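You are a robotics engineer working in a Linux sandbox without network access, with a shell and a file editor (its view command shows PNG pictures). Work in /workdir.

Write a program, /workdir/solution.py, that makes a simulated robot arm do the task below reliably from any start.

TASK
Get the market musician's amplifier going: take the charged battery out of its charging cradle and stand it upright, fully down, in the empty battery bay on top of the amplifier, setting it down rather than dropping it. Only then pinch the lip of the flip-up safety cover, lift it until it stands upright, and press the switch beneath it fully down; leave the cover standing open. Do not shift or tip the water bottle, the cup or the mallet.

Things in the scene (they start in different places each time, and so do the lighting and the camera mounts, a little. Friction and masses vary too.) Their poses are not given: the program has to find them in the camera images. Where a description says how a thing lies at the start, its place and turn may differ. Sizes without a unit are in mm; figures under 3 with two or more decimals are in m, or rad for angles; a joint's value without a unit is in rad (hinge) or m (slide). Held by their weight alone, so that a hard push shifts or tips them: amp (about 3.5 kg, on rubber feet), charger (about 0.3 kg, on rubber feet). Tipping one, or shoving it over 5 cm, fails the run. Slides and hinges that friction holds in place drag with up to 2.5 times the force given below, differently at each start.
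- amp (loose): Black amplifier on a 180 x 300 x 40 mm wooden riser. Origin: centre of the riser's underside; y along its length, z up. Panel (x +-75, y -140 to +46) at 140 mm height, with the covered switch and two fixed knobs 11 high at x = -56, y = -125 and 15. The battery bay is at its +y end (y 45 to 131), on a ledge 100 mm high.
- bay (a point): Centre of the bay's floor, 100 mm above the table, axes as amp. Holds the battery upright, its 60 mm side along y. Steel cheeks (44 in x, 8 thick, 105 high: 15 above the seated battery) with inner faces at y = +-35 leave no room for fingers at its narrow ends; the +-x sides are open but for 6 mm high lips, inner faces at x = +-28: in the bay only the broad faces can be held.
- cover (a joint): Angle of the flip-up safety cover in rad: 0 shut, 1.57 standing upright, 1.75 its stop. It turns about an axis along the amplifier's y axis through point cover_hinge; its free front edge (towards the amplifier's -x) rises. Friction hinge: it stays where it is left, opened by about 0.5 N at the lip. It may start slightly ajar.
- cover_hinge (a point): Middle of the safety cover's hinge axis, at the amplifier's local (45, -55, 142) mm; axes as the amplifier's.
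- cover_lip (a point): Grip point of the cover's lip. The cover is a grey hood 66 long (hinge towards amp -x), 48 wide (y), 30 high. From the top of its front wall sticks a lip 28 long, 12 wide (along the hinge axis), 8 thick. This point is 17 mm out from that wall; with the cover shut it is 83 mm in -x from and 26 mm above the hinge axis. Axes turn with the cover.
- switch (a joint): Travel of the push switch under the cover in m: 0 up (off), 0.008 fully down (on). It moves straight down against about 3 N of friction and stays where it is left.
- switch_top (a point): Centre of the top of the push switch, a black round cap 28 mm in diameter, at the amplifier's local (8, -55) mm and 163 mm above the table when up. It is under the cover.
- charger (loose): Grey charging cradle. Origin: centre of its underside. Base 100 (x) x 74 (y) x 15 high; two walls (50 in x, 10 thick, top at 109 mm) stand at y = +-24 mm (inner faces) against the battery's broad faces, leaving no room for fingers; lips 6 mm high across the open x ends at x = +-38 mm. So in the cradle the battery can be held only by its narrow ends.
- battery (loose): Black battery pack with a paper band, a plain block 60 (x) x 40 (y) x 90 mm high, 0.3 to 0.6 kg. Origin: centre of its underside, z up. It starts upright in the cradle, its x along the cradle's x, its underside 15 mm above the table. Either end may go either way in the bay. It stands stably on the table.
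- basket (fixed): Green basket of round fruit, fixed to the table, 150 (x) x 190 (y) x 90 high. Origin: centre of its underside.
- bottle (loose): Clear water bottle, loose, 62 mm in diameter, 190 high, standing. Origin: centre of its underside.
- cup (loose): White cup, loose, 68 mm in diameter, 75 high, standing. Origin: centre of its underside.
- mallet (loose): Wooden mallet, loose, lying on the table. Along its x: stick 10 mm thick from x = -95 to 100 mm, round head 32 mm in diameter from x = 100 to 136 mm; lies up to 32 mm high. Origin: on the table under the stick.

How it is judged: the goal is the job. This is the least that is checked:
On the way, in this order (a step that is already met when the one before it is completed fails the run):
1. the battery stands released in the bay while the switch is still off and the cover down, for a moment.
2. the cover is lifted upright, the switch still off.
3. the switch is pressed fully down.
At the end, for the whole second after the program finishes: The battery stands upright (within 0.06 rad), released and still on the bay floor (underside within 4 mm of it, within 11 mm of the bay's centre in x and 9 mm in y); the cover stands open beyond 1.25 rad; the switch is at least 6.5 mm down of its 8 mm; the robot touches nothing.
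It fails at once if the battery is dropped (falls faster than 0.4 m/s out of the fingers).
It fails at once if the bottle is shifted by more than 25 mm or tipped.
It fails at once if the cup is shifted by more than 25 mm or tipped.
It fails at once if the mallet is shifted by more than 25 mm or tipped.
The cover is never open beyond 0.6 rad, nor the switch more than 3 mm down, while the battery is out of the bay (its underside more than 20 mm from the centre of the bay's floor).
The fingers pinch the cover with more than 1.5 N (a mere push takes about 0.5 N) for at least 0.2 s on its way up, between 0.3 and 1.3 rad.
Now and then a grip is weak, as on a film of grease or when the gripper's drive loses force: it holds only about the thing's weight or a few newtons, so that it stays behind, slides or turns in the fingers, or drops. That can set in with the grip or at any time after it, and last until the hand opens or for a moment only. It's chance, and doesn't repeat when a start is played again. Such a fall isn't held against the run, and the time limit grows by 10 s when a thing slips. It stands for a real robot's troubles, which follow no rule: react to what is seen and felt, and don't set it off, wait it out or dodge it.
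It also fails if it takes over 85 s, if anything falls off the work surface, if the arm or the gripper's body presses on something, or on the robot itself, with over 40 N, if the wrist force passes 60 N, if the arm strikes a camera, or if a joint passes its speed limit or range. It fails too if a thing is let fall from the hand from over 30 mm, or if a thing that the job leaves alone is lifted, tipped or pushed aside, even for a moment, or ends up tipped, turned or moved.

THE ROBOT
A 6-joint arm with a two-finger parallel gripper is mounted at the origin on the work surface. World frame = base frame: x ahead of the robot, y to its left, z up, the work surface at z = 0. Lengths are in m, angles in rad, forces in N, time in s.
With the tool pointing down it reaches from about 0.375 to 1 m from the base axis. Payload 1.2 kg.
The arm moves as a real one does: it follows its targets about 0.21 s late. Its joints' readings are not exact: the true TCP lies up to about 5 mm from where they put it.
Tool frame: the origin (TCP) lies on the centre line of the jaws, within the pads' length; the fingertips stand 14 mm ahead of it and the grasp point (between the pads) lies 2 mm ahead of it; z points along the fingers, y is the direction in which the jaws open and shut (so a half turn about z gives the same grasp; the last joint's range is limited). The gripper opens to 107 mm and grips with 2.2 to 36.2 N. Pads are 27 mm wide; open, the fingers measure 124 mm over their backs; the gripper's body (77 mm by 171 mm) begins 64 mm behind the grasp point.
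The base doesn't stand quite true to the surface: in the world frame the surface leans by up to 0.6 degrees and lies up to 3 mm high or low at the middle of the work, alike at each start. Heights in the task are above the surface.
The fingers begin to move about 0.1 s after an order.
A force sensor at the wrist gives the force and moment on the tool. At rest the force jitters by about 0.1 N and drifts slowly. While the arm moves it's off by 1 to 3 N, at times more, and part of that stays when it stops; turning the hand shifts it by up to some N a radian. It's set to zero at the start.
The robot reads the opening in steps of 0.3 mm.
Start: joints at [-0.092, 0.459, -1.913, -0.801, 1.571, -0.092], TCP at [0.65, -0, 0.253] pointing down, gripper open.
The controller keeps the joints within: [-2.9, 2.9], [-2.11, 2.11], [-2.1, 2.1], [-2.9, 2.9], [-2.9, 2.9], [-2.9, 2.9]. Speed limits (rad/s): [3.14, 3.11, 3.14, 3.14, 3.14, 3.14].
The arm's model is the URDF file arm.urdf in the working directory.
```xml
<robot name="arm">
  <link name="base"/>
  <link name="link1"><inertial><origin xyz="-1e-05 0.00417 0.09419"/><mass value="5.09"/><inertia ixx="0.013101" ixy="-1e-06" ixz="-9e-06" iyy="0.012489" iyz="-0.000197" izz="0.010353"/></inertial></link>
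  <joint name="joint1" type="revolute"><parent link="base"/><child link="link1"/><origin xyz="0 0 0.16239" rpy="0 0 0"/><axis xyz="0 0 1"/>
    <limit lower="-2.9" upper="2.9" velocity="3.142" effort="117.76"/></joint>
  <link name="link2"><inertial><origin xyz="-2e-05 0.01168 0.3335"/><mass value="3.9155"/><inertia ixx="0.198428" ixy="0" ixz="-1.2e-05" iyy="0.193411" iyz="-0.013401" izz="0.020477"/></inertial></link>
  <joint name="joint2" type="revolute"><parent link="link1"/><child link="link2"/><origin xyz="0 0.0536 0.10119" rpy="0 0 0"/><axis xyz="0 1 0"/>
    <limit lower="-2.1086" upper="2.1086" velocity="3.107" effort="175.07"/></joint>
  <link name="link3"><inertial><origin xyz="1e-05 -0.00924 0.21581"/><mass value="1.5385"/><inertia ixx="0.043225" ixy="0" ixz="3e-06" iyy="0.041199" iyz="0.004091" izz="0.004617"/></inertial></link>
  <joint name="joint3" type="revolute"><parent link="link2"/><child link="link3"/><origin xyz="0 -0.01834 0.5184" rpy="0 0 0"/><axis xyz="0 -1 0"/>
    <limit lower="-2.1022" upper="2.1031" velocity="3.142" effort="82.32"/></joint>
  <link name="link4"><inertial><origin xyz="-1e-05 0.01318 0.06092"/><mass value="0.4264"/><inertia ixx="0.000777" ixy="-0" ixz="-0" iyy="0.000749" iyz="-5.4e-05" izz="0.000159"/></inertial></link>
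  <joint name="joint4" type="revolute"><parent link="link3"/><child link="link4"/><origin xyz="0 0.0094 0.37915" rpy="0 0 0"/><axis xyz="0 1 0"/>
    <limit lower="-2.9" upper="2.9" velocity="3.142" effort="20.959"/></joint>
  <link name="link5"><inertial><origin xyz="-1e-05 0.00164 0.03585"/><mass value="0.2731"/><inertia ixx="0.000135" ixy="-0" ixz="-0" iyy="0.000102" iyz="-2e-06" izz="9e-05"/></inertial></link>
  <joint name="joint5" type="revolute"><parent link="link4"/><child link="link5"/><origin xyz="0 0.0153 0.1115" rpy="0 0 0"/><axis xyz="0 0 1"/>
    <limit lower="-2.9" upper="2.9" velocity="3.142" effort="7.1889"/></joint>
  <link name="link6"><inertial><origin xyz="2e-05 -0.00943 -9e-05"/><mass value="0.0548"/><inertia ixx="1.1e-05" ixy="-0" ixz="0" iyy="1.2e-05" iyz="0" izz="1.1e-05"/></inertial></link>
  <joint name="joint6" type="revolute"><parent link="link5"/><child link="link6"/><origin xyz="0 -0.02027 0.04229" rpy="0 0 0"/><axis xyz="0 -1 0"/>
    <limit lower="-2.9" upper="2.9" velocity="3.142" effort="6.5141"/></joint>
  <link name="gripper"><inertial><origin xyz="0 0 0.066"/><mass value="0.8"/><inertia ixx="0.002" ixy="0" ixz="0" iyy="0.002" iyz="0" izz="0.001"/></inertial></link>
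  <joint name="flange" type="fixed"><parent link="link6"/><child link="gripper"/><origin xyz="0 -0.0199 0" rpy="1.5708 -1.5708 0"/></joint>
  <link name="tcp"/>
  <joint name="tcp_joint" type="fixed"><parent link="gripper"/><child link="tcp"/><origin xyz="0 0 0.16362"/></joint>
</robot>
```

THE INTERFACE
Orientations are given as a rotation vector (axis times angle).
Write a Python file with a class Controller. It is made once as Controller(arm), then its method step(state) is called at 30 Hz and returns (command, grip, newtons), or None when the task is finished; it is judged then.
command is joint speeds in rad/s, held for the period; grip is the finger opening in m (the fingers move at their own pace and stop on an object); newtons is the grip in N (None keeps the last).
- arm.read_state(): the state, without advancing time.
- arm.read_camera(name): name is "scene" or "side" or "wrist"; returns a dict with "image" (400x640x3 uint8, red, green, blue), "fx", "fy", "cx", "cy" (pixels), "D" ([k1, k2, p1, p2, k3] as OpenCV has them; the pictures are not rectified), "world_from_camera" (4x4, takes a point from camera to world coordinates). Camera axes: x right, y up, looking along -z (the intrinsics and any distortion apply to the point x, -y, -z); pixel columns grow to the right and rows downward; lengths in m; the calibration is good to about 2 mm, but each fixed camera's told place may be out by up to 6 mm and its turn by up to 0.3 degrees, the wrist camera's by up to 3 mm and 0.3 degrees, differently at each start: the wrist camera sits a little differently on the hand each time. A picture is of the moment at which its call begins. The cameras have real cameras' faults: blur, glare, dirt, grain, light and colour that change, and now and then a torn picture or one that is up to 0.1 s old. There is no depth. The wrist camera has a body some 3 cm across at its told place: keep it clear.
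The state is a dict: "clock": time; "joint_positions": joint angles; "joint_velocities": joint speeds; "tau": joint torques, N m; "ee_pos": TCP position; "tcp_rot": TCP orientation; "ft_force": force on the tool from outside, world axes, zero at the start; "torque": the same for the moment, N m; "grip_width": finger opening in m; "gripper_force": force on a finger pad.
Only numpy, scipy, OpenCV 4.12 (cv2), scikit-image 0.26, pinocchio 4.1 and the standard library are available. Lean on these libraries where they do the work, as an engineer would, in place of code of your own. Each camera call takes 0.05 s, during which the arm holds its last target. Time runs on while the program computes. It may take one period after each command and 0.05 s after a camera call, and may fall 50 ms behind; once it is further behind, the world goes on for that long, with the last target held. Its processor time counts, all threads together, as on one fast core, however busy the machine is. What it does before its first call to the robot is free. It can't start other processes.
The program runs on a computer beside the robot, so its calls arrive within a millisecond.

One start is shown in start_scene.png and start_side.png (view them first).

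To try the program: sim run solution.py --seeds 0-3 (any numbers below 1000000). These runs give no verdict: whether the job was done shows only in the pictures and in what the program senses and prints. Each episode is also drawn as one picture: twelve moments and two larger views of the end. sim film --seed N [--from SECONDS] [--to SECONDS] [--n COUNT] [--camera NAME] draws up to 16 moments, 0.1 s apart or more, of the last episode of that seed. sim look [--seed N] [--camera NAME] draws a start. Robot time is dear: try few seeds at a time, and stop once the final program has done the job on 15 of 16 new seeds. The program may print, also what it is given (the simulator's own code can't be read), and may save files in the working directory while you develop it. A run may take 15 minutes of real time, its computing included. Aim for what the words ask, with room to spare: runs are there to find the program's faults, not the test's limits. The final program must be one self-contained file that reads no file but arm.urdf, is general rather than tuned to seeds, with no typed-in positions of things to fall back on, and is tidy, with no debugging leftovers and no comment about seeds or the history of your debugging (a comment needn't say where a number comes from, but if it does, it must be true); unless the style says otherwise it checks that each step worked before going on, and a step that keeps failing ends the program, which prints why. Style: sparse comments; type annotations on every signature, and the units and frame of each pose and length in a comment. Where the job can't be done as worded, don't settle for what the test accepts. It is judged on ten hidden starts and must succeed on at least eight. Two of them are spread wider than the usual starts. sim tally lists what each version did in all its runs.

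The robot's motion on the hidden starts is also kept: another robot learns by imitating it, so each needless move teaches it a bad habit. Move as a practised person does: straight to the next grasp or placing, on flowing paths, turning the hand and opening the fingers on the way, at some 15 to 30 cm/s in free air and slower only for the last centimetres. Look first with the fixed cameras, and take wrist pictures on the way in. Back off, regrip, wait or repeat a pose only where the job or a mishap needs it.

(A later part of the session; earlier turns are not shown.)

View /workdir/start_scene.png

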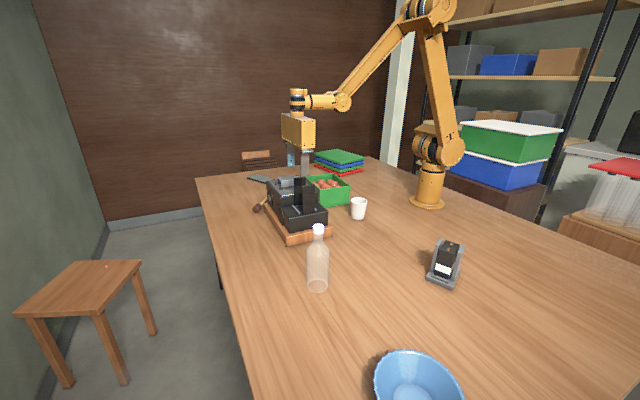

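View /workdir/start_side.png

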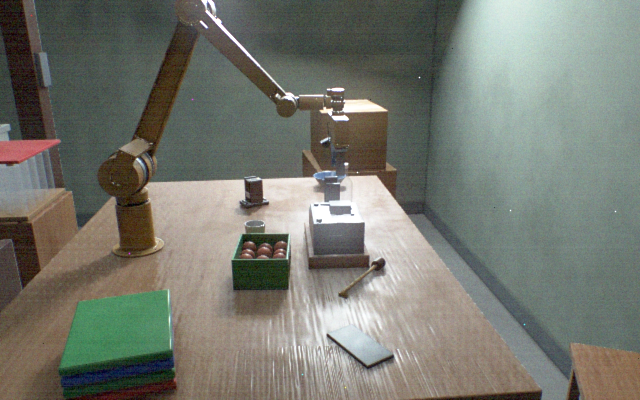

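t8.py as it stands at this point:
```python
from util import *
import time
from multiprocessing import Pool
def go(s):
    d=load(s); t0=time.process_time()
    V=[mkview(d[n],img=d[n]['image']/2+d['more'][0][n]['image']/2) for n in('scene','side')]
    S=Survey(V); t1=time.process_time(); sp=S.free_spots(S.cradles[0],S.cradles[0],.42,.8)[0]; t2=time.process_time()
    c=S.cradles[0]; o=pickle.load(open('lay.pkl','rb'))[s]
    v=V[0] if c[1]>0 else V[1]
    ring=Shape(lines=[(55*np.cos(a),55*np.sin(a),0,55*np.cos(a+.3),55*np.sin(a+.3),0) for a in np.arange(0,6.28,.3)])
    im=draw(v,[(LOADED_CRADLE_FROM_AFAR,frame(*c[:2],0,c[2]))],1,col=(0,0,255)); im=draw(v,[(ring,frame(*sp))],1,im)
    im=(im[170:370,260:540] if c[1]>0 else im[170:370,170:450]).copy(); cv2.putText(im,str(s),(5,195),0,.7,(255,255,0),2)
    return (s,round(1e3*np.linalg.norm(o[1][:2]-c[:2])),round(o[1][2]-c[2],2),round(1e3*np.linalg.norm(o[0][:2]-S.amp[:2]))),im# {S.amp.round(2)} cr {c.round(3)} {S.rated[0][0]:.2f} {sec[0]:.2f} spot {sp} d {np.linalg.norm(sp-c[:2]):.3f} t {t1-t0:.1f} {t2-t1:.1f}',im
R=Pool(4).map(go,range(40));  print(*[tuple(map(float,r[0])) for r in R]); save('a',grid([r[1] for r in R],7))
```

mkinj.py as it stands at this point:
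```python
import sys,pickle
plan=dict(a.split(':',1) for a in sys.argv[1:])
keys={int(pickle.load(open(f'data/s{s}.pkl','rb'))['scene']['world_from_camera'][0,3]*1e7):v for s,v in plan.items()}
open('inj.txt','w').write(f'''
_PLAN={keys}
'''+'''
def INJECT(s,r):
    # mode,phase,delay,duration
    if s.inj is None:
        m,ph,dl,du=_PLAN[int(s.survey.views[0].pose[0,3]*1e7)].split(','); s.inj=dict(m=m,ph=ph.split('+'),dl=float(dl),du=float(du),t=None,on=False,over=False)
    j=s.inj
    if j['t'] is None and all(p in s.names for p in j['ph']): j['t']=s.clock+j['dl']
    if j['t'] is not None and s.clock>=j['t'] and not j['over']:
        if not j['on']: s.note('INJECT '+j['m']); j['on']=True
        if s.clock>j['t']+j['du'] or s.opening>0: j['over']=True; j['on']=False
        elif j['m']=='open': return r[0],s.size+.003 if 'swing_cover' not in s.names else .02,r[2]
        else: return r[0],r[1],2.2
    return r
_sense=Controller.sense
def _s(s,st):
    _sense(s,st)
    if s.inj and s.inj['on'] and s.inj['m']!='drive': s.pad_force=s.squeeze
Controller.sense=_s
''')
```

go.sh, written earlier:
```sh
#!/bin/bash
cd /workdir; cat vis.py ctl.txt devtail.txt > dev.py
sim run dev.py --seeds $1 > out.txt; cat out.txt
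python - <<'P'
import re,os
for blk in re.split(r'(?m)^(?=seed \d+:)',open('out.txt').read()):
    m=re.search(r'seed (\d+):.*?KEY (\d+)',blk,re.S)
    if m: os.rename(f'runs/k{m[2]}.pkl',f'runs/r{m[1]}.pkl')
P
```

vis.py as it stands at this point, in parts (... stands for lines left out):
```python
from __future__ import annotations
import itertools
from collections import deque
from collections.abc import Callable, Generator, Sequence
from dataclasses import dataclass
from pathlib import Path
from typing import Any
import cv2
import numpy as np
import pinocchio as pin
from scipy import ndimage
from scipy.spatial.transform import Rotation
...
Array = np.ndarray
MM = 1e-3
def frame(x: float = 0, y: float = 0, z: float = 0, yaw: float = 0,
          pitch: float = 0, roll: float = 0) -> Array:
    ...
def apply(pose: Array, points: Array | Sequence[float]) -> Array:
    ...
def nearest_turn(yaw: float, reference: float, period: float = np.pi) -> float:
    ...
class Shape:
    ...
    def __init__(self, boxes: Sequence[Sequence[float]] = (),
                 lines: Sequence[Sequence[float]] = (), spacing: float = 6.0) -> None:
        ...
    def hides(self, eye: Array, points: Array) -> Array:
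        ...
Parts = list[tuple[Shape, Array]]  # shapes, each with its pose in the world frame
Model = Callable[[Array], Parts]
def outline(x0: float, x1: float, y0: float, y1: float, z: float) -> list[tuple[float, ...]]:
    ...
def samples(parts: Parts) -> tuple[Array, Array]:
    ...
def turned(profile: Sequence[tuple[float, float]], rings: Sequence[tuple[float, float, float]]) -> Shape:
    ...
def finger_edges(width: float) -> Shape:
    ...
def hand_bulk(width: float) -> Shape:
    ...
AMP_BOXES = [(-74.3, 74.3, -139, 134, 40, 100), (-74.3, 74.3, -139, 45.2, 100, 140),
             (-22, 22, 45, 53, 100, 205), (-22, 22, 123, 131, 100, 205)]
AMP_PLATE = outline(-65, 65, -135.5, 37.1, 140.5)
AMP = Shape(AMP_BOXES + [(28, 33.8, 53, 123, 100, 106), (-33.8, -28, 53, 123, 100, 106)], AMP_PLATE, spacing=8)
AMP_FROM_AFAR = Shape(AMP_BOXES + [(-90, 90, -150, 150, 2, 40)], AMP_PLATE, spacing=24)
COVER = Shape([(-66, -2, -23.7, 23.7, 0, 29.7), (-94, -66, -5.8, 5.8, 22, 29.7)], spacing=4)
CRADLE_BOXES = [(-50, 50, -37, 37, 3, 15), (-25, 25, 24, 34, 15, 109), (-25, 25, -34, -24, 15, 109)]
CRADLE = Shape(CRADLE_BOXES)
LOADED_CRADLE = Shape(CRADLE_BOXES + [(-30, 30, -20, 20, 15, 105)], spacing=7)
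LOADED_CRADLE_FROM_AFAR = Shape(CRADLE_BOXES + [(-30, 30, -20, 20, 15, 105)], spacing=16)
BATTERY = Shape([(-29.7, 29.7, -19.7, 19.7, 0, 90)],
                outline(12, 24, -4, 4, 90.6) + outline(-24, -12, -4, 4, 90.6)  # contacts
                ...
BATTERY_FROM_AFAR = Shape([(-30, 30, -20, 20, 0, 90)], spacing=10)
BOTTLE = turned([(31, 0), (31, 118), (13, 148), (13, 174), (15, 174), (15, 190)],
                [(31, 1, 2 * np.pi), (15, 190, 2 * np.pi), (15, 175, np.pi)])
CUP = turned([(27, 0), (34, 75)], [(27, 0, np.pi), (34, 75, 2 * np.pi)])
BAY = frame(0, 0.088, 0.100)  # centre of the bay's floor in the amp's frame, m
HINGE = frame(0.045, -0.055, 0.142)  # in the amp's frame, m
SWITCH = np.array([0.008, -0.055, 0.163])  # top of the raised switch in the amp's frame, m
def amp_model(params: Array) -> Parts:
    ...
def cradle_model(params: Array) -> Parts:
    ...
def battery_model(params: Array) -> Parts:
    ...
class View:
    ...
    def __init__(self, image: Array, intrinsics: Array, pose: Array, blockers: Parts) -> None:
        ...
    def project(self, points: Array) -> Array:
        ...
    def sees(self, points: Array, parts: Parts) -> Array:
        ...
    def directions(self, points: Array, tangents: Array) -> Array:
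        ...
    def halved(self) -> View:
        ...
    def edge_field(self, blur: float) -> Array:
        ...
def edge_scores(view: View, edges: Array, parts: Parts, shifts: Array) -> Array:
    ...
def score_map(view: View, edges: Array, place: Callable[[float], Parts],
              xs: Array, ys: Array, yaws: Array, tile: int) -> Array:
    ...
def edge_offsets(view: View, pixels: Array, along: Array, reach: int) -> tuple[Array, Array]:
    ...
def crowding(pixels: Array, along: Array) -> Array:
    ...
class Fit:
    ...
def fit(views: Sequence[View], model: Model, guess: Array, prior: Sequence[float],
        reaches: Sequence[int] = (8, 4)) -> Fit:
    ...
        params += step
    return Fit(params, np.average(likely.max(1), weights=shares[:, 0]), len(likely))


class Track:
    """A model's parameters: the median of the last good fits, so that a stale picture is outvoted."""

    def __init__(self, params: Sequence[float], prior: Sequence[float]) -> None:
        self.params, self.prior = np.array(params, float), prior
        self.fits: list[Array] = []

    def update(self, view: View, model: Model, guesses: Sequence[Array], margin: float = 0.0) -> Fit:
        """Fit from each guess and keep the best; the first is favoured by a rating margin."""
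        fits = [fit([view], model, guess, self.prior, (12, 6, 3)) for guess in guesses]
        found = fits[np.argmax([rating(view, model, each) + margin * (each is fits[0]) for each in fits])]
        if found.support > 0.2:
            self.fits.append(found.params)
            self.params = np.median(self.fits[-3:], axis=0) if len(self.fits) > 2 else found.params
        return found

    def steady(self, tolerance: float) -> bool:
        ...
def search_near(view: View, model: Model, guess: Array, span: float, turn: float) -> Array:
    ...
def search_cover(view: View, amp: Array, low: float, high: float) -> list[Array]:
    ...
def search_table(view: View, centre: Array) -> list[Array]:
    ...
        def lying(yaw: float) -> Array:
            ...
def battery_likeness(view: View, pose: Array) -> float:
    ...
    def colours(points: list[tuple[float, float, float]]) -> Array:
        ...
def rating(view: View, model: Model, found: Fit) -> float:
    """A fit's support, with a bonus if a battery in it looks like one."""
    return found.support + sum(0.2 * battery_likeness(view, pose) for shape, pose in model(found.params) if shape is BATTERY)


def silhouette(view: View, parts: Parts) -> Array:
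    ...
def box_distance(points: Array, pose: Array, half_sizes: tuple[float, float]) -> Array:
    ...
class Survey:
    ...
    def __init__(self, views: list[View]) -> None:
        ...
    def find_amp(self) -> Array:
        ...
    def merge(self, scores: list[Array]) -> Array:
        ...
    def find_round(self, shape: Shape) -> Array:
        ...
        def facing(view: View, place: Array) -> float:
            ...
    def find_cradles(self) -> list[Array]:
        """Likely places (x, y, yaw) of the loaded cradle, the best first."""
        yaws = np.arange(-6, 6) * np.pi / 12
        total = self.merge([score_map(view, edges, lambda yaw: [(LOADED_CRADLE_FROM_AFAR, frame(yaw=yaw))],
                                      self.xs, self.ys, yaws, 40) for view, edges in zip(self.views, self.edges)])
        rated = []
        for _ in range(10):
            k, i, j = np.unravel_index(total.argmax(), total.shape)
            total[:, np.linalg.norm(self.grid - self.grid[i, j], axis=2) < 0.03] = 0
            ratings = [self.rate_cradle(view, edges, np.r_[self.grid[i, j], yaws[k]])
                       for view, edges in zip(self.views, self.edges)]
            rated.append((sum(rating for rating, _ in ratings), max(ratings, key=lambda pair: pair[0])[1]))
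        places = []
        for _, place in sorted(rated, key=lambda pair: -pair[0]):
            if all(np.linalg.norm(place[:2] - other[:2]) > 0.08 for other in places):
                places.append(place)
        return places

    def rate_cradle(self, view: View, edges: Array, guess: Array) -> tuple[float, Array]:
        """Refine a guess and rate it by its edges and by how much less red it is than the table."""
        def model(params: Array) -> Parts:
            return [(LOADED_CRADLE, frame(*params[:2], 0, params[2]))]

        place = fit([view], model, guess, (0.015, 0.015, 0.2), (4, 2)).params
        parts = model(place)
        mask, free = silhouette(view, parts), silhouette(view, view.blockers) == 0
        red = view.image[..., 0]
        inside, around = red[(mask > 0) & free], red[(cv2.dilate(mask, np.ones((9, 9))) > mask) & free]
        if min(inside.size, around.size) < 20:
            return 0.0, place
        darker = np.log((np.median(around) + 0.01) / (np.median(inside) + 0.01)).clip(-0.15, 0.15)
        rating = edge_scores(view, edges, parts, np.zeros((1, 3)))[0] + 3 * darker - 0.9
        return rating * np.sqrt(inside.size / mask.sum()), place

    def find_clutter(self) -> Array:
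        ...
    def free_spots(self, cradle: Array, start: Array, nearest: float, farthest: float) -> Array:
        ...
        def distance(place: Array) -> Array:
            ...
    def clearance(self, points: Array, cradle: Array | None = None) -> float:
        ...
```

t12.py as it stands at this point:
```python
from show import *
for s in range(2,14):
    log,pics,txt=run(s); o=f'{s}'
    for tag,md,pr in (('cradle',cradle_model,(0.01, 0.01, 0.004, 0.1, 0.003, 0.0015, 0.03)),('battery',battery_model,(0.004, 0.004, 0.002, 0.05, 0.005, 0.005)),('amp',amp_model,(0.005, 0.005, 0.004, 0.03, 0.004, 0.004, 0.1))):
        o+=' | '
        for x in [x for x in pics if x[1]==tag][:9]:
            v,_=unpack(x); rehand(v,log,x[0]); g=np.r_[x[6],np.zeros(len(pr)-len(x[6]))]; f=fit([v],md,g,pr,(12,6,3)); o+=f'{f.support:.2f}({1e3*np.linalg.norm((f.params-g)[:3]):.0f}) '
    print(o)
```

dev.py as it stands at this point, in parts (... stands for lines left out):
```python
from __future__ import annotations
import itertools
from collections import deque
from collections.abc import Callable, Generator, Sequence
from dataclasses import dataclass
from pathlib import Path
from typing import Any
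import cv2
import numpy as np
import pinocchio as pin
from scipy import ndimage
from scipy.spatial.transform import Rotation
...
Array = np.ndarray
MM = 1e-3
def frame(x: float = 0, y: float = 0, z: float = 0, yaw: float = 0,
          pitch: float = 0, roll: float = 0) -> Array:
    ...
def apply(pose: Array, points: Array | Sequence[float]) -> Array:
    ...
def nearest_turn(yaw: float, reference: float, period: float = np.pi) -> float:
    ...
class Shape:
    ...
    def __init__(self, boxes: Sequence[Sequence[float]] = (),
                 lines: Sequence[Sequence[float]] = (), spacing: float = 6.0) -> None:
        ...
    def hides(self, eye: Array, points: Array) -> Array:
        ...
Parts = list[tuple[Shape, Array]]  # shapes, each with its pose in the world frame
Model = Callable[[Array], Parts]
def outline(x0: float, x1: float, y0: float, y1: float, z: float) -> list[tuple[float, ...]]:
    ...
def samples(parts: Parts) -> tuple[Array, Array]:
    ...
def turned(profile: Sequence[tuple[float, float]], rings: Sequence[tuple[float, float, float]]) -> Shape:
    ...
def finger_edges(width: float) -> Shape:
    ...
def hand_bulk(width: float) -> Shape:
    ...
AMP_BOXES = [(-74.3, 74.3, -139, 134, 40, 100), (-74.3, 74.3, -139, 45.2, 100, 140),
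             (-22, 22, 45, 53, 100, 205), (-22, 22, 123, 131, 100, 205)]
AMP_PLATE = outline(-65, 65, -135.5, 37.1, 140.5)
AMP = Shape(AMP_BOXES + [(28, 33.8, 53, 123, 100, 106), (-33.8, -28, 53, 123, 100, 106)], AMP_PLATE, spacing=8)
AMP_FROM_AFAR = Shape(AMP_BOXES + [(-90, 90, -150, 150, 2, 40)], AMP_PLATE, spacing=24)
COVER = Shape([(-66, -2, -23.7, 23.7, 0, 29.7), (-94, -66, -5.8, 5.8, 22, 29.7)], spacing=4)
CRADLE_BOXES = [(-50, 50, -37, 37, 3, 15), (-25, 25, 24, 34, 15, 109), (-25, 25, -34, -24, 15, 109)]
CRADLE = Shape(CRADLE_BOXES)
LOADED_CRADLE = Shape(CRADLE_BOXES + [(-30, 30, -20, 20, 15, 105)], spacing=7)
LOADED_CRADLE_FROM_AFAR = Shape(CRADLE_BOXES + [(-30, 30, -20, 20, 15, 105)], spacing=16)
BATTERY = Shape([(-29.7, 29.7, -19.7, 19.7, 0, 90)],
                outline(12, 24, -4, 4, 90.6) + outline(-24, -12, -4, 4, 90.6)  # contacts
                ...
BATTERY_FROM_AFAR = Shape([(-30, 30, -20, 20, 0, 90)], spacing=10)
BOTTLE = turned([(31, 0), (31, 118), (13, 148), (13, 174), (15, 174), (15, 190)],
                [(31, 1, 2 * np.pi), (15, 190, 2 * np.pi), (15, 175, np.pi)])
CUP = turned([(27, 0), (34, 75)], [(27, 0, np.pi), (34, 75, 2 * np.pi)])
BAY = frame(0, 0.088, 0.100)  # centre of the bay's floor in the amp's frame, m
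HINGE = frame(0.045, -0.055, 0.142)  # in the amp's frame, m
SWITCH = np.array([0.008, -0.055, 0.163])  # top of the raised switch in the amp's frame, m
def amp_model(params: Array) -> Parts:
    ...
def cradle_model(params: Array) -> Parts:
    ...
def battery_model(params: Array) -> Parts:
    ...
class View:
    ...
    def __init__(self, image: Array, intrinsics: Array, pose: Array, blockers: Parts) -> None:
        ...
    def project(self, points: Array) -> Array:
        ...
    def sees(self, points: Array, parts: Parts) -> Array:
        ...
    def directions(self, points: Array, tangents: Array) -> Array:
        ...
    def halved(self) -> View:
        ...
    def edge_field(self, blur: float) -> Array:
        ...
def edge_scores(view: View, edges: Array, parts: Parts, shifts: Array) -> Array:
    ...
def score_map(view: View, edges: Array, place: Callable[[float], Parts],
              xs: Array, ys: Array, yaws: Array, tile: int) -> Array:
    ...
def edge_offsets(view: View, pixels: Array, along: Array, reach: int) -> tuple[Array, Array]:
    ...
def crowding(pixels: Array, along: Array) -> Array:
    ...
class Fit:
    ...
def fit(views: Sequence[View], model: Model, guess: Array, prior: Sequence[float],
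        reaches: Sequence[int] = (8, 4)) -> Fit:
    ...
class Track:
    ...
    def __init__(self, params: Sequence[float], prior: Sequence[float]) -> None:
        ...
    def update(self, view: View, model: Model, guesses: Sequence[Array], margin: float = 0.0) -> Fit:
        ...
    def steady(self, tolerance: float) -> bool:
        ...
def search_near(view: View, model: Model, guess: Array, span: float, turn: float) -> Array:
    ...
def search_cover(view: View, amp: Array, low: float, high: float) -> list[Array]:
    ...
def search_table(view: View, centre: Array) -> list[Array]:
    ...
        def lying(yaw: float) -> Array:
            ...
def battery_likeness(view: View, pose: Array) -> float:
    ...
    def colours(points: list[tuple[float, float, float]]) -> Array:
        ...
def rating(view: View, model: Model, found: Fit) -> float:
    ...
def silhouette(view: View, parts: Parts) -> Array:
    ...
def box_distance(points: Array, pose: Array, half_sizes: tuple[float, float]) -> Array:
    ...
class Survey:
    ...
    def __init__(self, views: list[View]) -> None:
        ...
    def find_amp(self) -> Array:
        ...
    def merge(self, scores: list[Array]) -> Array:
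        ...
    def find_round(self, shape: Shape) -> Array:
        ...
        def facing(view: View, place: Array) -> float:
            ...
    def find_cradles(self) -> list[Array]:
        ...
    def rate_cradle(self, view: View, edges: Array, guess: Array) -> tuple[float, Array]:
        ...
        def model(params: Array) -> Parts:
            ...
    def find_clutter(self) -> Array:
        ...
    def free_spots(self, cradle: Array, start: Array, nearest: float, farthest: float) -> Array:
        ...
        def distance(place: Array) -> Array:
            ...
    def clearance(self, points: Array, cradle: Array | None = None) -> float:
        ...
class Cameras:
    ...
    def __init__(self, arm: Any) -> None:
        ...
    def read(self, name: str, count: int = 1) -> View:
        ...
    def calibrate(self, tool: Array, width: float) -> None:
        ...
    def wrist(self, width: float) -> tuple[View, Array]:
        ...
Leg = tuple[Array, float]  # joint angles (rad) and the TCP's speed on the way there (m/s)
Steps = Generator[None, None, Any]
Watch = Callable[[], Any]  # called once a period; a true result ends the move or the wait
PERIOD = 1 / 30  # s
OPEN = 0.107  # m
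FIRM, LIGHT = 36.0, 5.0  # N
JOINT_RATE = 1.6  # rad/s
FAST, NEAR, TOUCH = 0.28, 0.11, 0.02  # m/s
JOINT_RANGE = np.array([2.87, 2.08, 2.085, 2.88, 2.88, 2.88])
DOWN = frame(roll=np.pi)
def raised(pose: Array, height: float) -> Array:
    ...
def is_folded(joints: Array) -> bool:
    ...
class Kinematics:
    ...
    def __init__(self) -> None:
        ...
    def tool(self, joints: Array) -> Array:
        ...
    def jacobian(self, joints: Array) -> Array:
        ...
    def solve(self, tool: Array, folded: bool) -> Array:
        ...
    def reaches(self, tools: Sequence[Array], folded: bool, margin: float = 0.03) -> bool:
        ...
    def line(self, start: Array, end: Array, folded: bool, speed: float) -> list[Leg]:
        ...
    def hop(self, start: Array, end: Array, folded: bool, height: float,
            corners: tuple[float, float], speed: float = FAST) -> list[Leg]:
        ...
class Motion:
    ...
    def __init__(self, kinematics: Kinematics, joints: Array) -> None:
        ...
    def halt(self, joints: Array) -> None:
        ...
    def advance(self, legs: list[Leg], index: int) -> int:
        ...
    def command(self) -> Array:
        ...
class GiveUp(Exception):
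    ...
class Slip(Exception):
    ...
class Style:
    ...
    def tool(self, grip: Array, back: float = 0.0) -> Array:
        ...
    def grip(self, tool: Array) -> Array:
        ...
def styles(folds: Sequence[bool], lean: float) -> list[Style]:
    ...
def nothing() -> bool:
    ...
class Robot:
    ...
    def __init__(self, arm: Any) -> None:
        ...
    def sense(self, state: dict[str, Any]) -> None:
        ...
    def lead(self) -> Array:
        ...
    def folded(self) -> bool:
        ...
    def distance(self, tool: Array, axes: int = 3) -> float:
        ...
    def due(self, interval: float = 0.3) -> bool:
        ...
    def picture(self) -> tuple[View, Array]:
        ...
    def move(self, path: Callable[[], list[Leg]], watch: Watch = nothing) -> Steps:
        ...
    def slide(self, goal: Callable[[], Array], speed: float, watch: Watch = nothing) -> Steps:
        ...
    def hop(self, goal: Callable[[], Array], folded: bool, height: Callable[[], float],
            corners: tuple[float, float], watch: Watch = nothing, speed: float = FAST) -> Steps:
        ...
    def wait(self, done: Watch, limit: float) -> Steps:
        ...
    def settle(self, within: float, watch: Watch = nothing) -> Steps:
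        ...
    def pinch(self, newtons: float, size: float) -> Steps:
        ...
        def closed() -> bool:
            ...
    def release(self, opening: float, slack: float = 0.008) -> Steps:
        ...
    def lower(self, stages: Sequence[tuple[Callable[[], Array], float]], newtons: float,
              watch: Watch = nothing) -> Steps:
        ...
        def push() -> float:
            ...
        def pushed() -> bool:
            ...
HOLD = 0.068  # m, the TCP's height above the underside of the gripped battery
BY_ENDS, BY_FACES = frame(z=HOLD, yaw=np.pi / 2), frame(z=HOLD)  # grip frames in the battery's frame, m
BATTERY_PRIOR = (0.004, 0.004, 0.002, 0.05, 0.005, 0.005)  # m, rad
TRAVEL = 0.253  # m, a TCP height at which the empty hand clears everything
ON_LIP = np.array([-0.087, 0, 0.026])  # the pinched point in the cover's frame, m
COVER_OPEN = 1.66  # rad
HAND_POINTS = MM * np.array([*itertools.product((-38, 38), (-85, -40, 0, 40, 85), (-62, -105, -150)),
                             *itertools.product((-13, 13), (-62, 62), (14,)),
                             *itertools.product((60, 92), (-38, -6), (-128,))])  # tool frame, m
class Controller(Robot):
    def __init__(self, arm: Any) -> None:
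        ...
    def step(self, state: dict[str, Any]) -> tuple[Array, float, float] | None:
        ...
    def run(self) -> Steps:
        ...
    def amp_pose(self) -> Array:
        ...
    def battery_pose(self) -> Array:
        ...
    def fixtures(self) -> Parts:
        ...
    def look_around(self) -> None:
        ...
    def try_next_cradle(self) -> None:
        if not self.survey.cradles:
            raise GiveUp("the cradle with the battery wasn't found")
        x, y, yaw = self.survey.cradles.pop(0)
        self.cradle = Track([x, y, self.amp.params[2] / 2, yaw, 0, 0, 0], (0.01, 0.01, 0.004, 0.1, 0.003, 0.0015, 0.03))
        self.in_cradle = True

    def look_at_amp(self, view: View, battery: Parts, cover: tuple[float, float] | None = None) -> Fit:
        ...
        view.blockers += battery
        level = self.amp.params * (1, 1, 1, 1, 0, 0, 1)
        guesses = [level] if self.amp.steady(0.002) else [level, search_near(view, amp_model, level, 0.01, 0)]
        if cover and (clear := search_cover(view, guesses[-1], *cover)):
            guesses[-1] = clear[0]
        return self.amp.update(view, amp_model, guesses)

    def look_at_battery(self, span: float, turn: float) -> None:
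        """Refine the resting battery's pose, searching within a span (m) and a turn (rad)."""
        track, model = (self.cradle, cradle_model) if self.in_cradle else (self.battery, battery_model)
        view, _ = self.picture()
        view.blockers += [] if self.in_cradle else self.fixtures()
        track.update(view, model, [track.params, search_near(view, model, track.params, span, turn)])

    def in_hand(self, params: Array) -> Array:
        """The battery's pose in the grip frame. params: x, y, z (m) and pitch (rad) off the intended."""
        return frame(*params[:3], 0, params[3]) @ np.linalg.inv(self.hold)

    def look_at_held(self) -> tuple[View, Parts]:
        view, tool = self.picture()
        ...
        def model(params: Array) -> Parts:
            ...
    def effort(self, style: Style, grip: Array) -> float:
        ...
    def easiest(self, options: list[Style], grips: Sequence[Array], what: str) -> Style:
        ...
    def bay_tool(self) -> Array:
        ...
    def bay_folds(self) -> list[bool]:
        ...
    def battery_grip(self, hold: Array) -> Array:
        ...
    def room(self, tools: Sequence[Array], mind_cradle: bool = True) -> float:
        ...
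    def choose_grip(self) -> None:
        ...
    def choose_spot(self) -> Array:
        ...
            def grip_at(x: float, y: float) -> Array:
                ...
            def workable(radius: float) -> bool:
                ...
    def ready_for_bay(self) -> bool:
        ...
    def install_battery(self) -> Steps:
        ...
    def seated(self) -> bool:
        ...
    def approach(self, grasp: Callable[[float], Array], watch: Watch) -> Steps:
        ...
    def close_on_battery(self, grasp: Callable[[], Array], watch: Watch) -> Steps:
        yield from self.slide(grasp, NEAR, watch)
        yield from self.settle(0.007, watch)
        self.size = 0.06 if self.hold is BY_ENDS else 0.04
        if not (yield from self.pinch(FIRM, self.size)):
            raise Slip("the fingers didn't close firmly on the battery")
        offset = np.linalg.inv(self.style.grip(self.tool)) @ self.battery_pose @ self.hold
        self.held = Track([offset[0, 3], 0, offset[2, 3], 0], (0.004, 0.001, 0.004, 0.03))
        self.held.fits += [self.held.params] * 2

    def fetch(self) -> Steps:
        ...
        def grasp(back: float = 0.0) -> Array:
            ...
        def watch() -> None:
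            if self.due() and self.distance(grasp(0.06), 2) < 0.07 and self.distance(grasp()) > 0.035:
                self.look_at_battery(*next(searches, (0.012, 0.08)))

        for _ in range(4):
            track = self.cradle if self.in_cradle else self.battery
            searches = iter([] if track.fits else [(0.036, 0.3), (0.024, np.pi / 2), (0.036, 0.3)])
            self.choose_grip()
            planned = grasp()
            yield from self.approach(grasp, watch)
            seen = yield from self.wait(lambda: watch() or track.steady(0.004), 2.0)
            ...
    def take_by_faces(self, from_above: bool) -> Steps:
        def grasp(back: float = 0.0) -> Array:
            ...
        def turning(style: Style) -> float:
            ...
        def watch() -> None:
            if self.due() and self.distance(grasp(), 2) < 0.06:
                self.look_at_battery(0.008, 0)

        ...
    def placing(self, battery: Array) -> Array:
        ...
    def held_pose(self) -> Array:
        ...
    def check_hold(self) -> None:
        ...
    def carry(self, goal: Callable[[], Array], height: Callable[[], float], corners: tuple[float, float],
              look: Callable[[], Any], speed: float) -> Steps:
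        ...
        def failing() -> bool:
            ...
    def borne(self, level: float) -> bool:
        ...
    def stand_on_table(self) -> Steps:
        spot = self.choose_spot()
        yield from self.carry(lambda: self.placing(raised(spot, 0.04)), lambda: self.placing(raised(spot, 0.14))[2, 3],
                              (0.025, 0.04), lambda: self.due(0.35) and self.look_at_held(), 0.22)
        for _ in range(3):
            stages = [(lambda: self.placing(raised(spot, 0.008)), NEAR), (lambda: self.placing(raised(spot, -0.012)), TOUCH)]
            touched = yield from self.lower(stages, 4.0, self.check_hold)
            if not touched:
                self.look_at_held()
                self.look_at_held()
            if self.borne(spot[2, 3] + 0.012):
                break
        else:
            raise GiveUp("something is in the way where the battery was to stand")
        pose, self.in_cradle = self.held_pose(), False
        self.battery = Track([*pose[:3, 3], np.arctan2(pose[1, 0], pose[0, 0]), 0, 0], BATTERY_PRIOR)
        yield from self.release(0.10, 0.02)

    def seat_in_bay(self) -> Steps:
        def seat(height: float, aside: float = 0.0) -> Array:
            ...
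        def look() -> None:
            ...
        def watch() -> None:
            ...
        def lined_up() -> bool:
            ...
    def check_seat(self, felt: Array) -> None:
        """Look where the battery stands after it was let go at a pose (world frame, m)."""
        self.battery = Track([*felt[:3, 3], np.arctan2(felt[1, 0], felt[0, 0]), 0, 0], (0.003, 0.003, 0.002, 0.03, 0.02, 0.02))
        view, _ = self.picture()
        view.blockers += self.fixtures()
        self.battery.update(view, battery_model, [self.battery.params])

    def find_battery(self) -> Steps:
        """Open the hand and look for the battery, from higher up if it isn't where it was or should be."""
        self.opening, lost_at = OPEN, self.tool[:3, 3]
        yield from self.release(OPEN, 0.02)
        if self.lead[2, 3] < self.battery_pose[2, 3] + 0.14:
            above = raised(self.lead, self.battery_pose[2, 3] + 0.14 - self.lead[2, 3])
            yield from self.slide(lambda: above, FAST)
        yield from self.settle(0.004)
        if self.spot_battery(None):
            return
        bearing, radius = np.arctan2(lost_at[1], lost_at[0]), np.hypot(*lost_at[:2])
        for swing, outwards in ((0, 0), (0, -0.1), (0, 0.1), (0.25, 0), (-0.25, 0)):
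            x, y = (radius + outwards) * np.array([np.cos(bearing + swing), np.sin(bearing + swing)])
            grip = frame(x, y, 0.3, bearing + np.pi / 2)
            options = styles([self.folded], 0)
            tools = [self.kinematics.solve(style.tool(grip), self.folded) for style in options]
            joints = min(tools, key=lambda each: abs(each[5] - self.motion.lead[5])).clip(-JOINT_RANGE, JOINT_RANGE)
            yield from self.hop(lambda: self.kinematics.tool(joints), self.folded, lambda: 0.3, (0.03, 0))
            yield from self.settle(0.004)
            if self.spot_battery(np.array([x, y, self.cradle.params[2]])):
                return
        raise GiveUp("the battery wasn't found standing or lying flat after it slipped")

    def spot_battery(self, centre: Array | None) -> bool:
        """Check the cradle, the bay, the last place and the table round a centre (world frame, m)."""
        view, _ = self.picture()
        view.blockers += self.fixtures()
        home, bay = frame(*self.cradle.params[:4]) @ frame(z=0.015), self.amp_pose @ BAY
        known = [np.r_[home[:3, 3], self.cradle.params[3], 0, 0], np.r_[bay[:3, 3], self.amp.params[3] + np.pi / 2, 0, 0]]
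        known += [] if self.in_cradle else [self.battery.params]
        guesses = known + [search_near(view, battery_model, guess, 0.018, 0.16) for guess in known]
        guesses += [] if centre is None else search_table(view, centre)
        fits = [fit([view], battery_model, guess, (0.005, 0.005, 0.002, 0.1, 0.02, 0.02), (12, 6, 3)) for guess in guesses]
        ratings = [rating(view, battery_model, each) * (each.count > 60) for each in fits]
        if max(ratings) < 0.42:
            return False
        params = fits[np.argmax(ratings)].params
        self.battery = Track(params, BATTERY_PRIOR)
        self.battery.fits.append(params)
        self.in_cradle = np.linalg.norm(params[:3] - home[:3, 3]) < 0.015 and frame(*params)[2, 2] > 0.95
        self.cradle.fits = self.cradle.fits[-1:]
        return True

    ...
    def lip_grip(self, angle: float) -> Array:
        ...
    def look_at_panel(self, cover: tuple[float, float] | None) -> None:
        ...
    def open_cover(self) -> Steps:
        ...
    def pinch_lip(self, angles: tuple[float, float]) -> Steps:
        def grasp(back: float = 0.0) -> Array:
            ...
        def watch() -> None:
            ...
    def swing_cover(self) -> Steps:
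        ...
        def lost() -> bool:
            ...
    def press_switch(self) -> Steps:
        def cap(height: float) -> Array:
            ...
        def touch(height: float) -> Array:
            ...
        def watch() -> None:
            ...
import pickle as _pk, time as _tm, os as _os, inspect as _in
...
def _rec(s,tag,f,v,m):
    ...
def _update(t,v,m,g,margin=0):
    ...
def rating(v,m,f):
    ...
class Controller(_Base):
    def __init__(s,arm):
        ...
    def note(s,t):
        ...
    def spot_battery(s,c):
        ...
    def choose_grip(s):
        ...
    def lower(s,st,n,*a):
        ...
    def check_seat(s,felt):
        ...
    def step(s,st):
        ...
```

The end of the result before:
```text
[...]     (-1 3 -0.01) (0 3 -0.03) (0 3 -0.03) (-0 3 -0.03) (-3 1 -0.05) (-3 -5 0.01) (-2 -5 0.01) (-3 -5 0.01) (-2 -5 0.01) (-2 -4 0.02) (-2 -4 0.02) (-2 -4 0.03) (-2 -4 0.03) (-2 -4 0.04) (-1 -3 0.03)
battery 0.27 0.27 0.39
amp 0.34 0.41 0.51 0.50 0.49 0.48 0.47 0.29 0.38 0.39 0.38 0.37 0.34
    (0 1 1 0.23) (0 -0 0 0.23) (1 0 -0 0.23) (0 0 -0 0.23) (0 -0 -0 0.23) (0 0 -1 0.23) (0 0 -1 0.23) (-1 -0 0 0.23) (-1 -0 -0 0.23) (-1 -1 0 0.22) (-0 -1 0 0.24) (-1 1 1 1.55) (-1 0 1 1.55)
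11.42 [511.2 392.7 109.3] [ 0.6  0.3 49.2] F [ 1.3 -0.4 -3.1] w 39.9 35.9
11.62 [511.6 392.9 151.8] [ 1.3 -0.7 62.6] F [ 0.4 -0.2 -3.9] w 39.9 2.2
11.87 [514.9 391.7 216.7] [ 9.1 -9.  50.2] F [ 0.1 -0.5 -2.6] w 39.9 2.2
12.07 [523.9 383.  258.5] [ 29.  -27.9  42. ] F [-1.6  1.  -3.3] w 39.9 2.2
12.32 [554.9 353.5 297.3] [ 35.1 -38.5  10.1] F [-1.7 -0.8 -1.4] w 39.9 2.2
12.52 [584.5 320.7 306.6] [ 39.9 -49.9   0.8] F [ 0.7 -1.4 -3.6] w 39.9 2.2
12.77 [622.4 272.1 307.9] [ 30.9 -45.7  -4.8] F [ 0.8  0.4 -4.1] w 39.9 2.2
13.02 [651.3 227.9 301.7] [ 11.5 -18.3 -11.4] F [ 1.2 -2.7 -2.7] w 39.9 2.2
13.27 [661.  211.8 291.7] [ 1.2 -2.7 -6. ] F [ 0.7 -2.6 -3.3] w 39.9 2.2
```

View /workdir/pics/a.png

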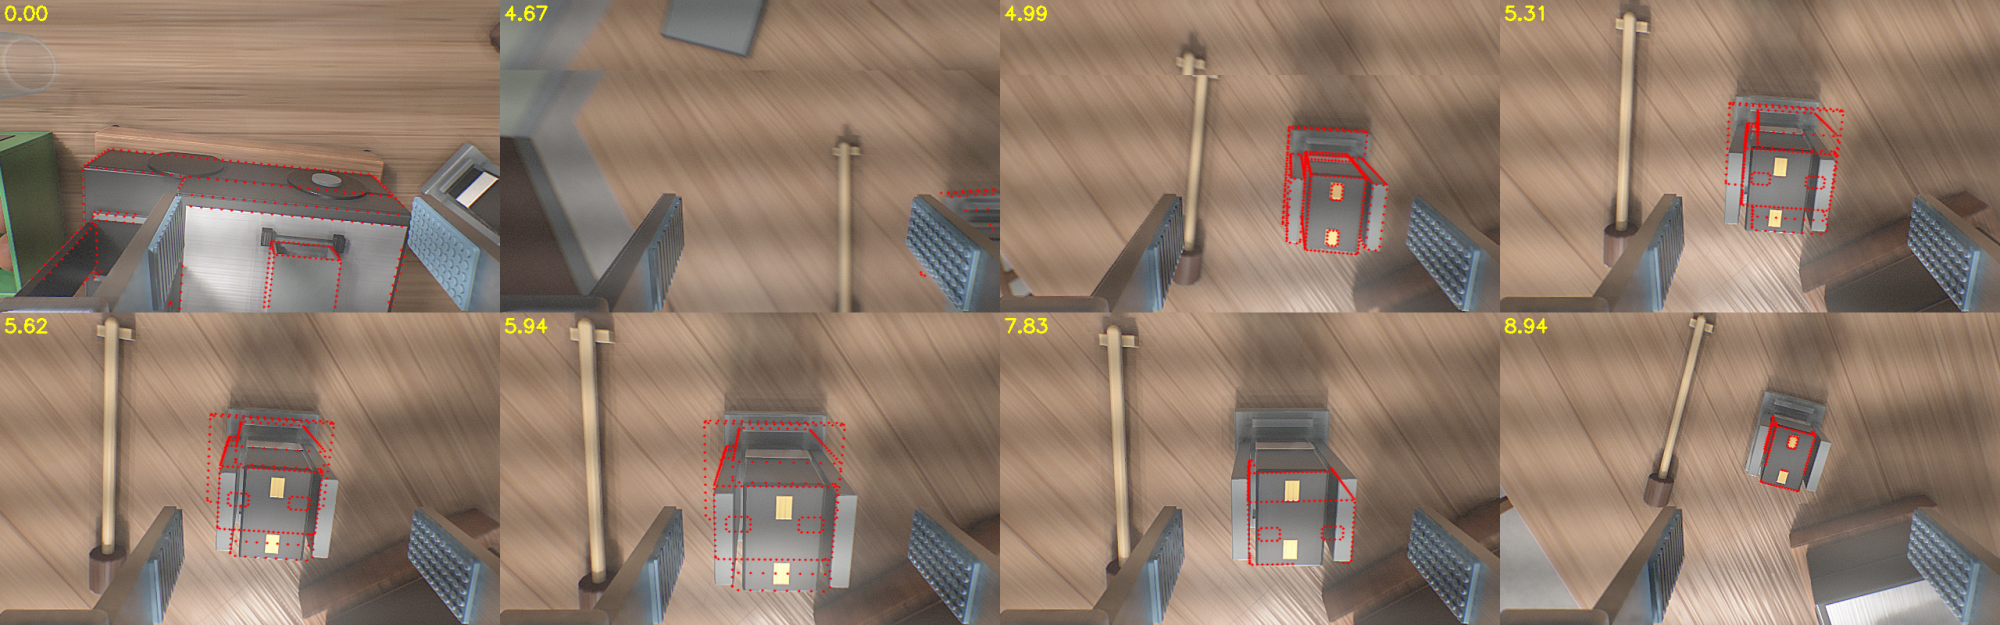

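```bash
cd /workdir; python - <<'E'
def rep(a,b):
    global s
    assert a in s,a
    s=s.replace(a,b)
s=open('vis.py').read()
rep('''        places = []
        for _, place in sorted(rated, key=lambda pair: -pair[0]):
            if all(np.linalg.norm(place[:2] - other[:2]) > 0.08 for other in places):
                places.append(place)
        return places
''','''        places = []
        for _, place in sorted(rated, key=lambda pair: -pair[0]):
            if all(np.linalg.norm(place[:2] - other[:2]) > 0.08 for other in places):
                places.append(place)
        # From afar the cradle looks much the same after a quarter turn.
        turns = [self.rate_cradle(places[0] + (0, 0, turn)) for turn in (0, -0.15, 0.15, 1.42, 1.57, 1.72)]
        return [max(turns, key=lambda pair: pair[0])[1], *places[1:3]]

    def rate_cradle(self, guess: Array) -> tuple[float, Array]:
        ratings = [self.rate_cradle_in(view, edges, guess) for view, edges in zip(self.views, self.edges)]
        return sum(score for score, _ in ratings), max(ratings, key=lambda pair: pair[0])[1]
''')
rep('''            ratings = [self.rate_cradle(view, edges, np.r_[self.grid[i, j], yaws[k]])
                       for view, edges in zip(self.views, self.edges)]
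            rated.append((sum(rating for rating, _ in ratings), max(ratings, key=lambda pair: pair[0])[1]))
''','''            rated.append(self.rate_cradle(np.r_[self.grid[i, j], yaws[k]]))
''')
rep("def rate_cradle(self, view: View, edges","def rate_cradle_in(self, view: View, edges")
rep('''        rating = edge_scores(view, edges, parts, np.zeros((1, 3)))[0] + 3 * darker - 0.9
        return rating * np''','''        score = edge_scores(view, edges, parts, np.zeros((1, 3)))[0] + 3 * darker - 0.9
        return score * np''')
rep('''        found = fits[np.argmax([rating(view, model, each) + margin * (each is fits[0]) for each in fits])]
        if found.support > 0.2:
''','''        ratings = [rating(view, model, each) for each in fits]
        best = np.argmax(np.r_[ratings[0] + margin, ratings[1:]])
        found = fits[best]
        if ratings[best] > self.least:
            if abs(found.params[3] - self.params[3]) > 0.6:
                self.fits.clear()
''')
rep('''prior: Sequence[float]) -> None:
        self.params, self.prior = np.array(params, float), prior
''','''prior: Sequence[float], least: float) -> None:
        """prior: each parameter's standard deviation; least: the rating that makes a fit good."""
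        self.params, self.prior, self.least = np.array(params, float), prior, least
''')
rep('''    return found.support + sum(0.2 * battery_likeness(view, pose) for shape, pose in model(found.params) if shape is BATTERY)''','''    if found.count < 50:
        return 0.0
    return found.support + sum(0.2 * battery_likeness(view, pose) for shape, pose in model(found.params) if shape is BATTERY)''')
open('vis.py','w').write(s)
s=open('task.txt').read()
rep("0.004, 0.004, 0.1))","0.004, 0.004, 0.1), 0.22)")
rep("self.cradle = Track([x, y, self.amp.params[2] / 2, yaw, 0, 0, 0], (0.01, 0.01, 0.004, 0.1, 0.003, 0.0015, 0.03))","self.cradle = Track([x, y, self.amp.params[2] / 2, yaw, 0, 0, 0],\n                            (0.01, 0.01, 0.004, 0.1, 0.003, 0.0015, 0.03), 0.28)")
rep("0.004, 0.03))\n        self.held.fits","0.004, 0.03), 0.33)\n        self.held.fits")
rep(", BATTERY_PRIOR)",", BATTERY_PRIOR, 0.33)")
rep("self.battery = Track([*felt[:3, 3], np.arctan2(felt[1, 0], felt[0, 0]), 0, 0], (0.003, 0.003, 0.002, 0.03, 0.02, 0.02))","self.battery = Track([*felt[:3, 3], np.arctan2(felt[1, 0], felt[0, 0]), 0, 0],\n                             (0.003, 0.003, 0.002, 0.03, 0.02, 0.02), 0.42)")
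a=s.index("    def look_at_battery"); b=s.index("    def in_hand")
s=s[:a]+'''    def look_at_cradle(self) -> None:
        """Refine the cradle's pose; until it is sure, search widely and try it a quarter turn round too."""
        view, guesses = self.picture()[0], [self.cradle.params]
        if not self.cradle.steady(0.004):
            guesses += [search_near(view, cradle_model, self.cradle.params + (0, 0, 0, turn, 0, 0, 0), 0.036, 0.24)
                        for turn in (0, np.pi / 2)]
        self.cradle.update(view, cradle_model, guesses)

    def look_at_battery(self) -> None:
        view, _ = self.picture()
        view.blockers += self.fixtures()
        self.battery.update(view, battery_model, [self.battery.params,
                                                  search_near(view, battery_model, self.battery.params, 0.01, 0.08)])

'''+s[b:]
rep('''            if self.due() and self.distance(grasp(0.06), 2) < 0.07 and self.distance(grasp()) > 0.035:
                self.look_at_battery(*next(searches, (0.012, 0.08)))
''','''            if self.due() and self.distance(grasp()) > 0.035 and (arrived or self.distance(grasp(0.06), 2) < 0.05):
                self.look_at_cradle() if self.in_cradle else self.look_at_battery()
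''')
rep('''            searches = iter([] if track.fits else [(0.036, 0.3), (0.024, np.pi / 2), (0.036, 0.3)])
''','')
rep('''            planned = grasp()
            yield from self.approach(grasp, watch)
''','''            planned, arrived = grasp(), False
            yield from self.approach(grasp, watch)
            arrived = True
''')
rep("self.look_at_battery(0.008, 0)","self.look_at_battery()")
rep('''        if self.spot_battery(None):''','''        if self.in_cradle:
            self.cradle.fits.clear()
            self.look_at_cradle()
        if self.spot_battery(None):''')
rep('''        self.cradle.fits = self.cradle.fits[-1:]
''','')
rep("ratings = [rating(view, battery_model, each) * (each.count > 60) for each in fits]","ratings = [rating(view, battery_model, each) for each in fits]")
open('task.txt','w').write(s)
E
OMP_NUM_THREADS=1 python t8.py | sed 's/) (/)\n(/g' | awk -F, '$2>5 || $3>0.1 || $3<-0.1'
python mkinj.py 16:open,seat_in_bay+carry,1.1,0.3 18:open,stand_on_table+carry,1.2,0.3 19:drive,seat_in_bay+carry,0.3,9 20:open,seat_in_bay+lower,0.9,0.4; ./go.sh 16,18,19,20 inj.txt
```

```text
(14.0, 27.0, -0.06, 1.0)
(16.0, 7.0, -1.6, 1.0)
(34.0, 2.0, -0.15, 1.0)
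seed 16: ran (16.27 s, 1.62 s of it while the program computed)
  peaks (forces smoothed over 0.04 s; joint_speed as a share of its limit): {'wrist_N': 11.51, 'joint_speed': 0.51}
  printed:
    At 12.9 s the battery slipped out of the fingers; looking for it.
    Stopped: no grip reaches both the battery and the bay.
    0.0 grip f1 lean 0.00 bayf1 | 9.1 lower True -1.2 | 12.4 INJECT open | 13.4 spot False [0.30 l0.29 [ 0.56  0.11  0.1   1.29 -0.01 -0.  ]] [0.00 l0.00 [ 0.57 -0.24  0.02  0.89  0.    0.  ]] [0.00 l0.00 [0.55 0.13 0.1  1.47 0.   0.  ]] [0.00 l0.00 [ 0.43 -0.22  0.    0.8   0.    0.  ]] | 14.3 spot True [0.47 l1.00 [ 0.53 -0.14  0.02  1.53 -0.    1.58]] [0.36 l0.38 [ 0.55 -0.12  0.03  4.67  1.57  0.  ]] [0.35 l0.02 [ 0.54 -0.21  0.03  1.54  1.57  0.  ]] [0.34 l0.63 [ 0.51 -0.17  0.02  3.11 -0.    1.57]]
    KEY 938867636 end 14.3 cover 0.19
seed 18: ran (6.69 s, 1.16 s of it while the program computed)
  peaks (forces smoothed over 0.04 s; joint_speed as a share of its limit): {'wrist_N': 6.85, 'joint_speed': 0.14}
  printed:
    Stopped: there is no place within reach to change the grip.
    0.0 grip f0 lean 0.00 bayf1
    KEY 341548986 end 5.39 cover 0.20
seed 19: ran (27.97 s, 1.15 s of it while the program computed)
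  peaks (forces smoothed over 0.04 s; joint_speed as a share of its limit): {'wrist_N': 24.49, 'joint_speed': 0.51}
  printed:
    At 11.1 s the grip was weak, and the battery was put back; looking for it.
    Done: the battery is in the bay, the cover stands open and the switch is down.
    0.0 grip f0 lean 0.35 bayf0 | 8.2 lower True 0.1 | 10.8 INJECT drive | 11.1 lower True 8.7 | 11.9 spot True [0.56 l0.51 [ 0.62  0.23 -0.    0.    0.01 -0.01]] [0.56 l0.51 [ 0.62  0.23 -0.    0.    0.01 -0.01]] [0.00 l0.00 [0.51 0.34 0.01 0.25 0.   0.  ]] [0.00 l0.00 [0.67 0.02 0.1  1.3  0.   0.  ]] | 18.2 lower True 1.0 | 18.4 seat [3.3 0.8 0.4] tilt 0.009 | 26.0 lower True 0.2
    KEY 785837406 end 26.67 cover 1.56
seed 20: ran (20.67 s, 1.95 s of it while the program computed)
  peaks (forces smoothed over 0.04 s; joint_speed as a share of its limit): {'wrist_N': 37.62, 'joint_speed': 0.51}
  printed:
    At 16.2 s the battery slipped out of the fingers; looking for it.
    Stopped: no grip reaches both the battery and the bay.
    0.0 grip f1 lean 0.00 bayf1 | 9.8 lower True -2.4 | 15.6 INJECT open | 16.1 lower True 37.5 | 16.5 spot False [0.35 l0.48 [ 0.57  0.16  0.1   1.56 -0.01 -0.02]] [0.22 l0.08 [ 0.58  0.15  0.1   1.56  0.01 -0.  ]] [0.00 l0.00 [0.52 0.37 0.01 0.26 0.   0.  ]] [0.00 l0.00 [ 0.39  0.45 -0.    0.51 -0.    0.  ]] | 17.4 spot False [0.33 l0.00 [ 0.52  0.37  0.01  0.24 -0.    0.  ]] [0.30 l0.31 [0.64 0.38 0.02 4.91 0.   1.57]] [0.29 l0.05 [ 0.55  0.36  0.02  1.75 -0.    1.57]] [0.26 l0.23 [0.57 0.17 0.1  1.59 0.01 0.01]] | 18.9 spot True [0.55 l0.92 [ 0.3   0.27  0.02  0.68 -0.    1.57]] [0.35 l0.01 [0.36 0.2  0.02 3.82 0.   1.58]] [0.33 l0.19 [ 0.52  0.37  0.01  0.2  -0.01  0.  ]] [0.30 l0.30 [ 0.52  0.37  0.01  0.09 -0.    0.  ]]
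    KEY 201235235 end 18.85 cover 0.11
seed 16 drawn, picture: /workdir/pics/film_65_16.png
seed 18 drawn, picture: /workdir/pics/film_65_18.png
seed 19 drawn, picture: /workdir/pics/film_65_19.png
seed 20 drawn, picture: /workdir/pics/film_65_20.png
4 run
```

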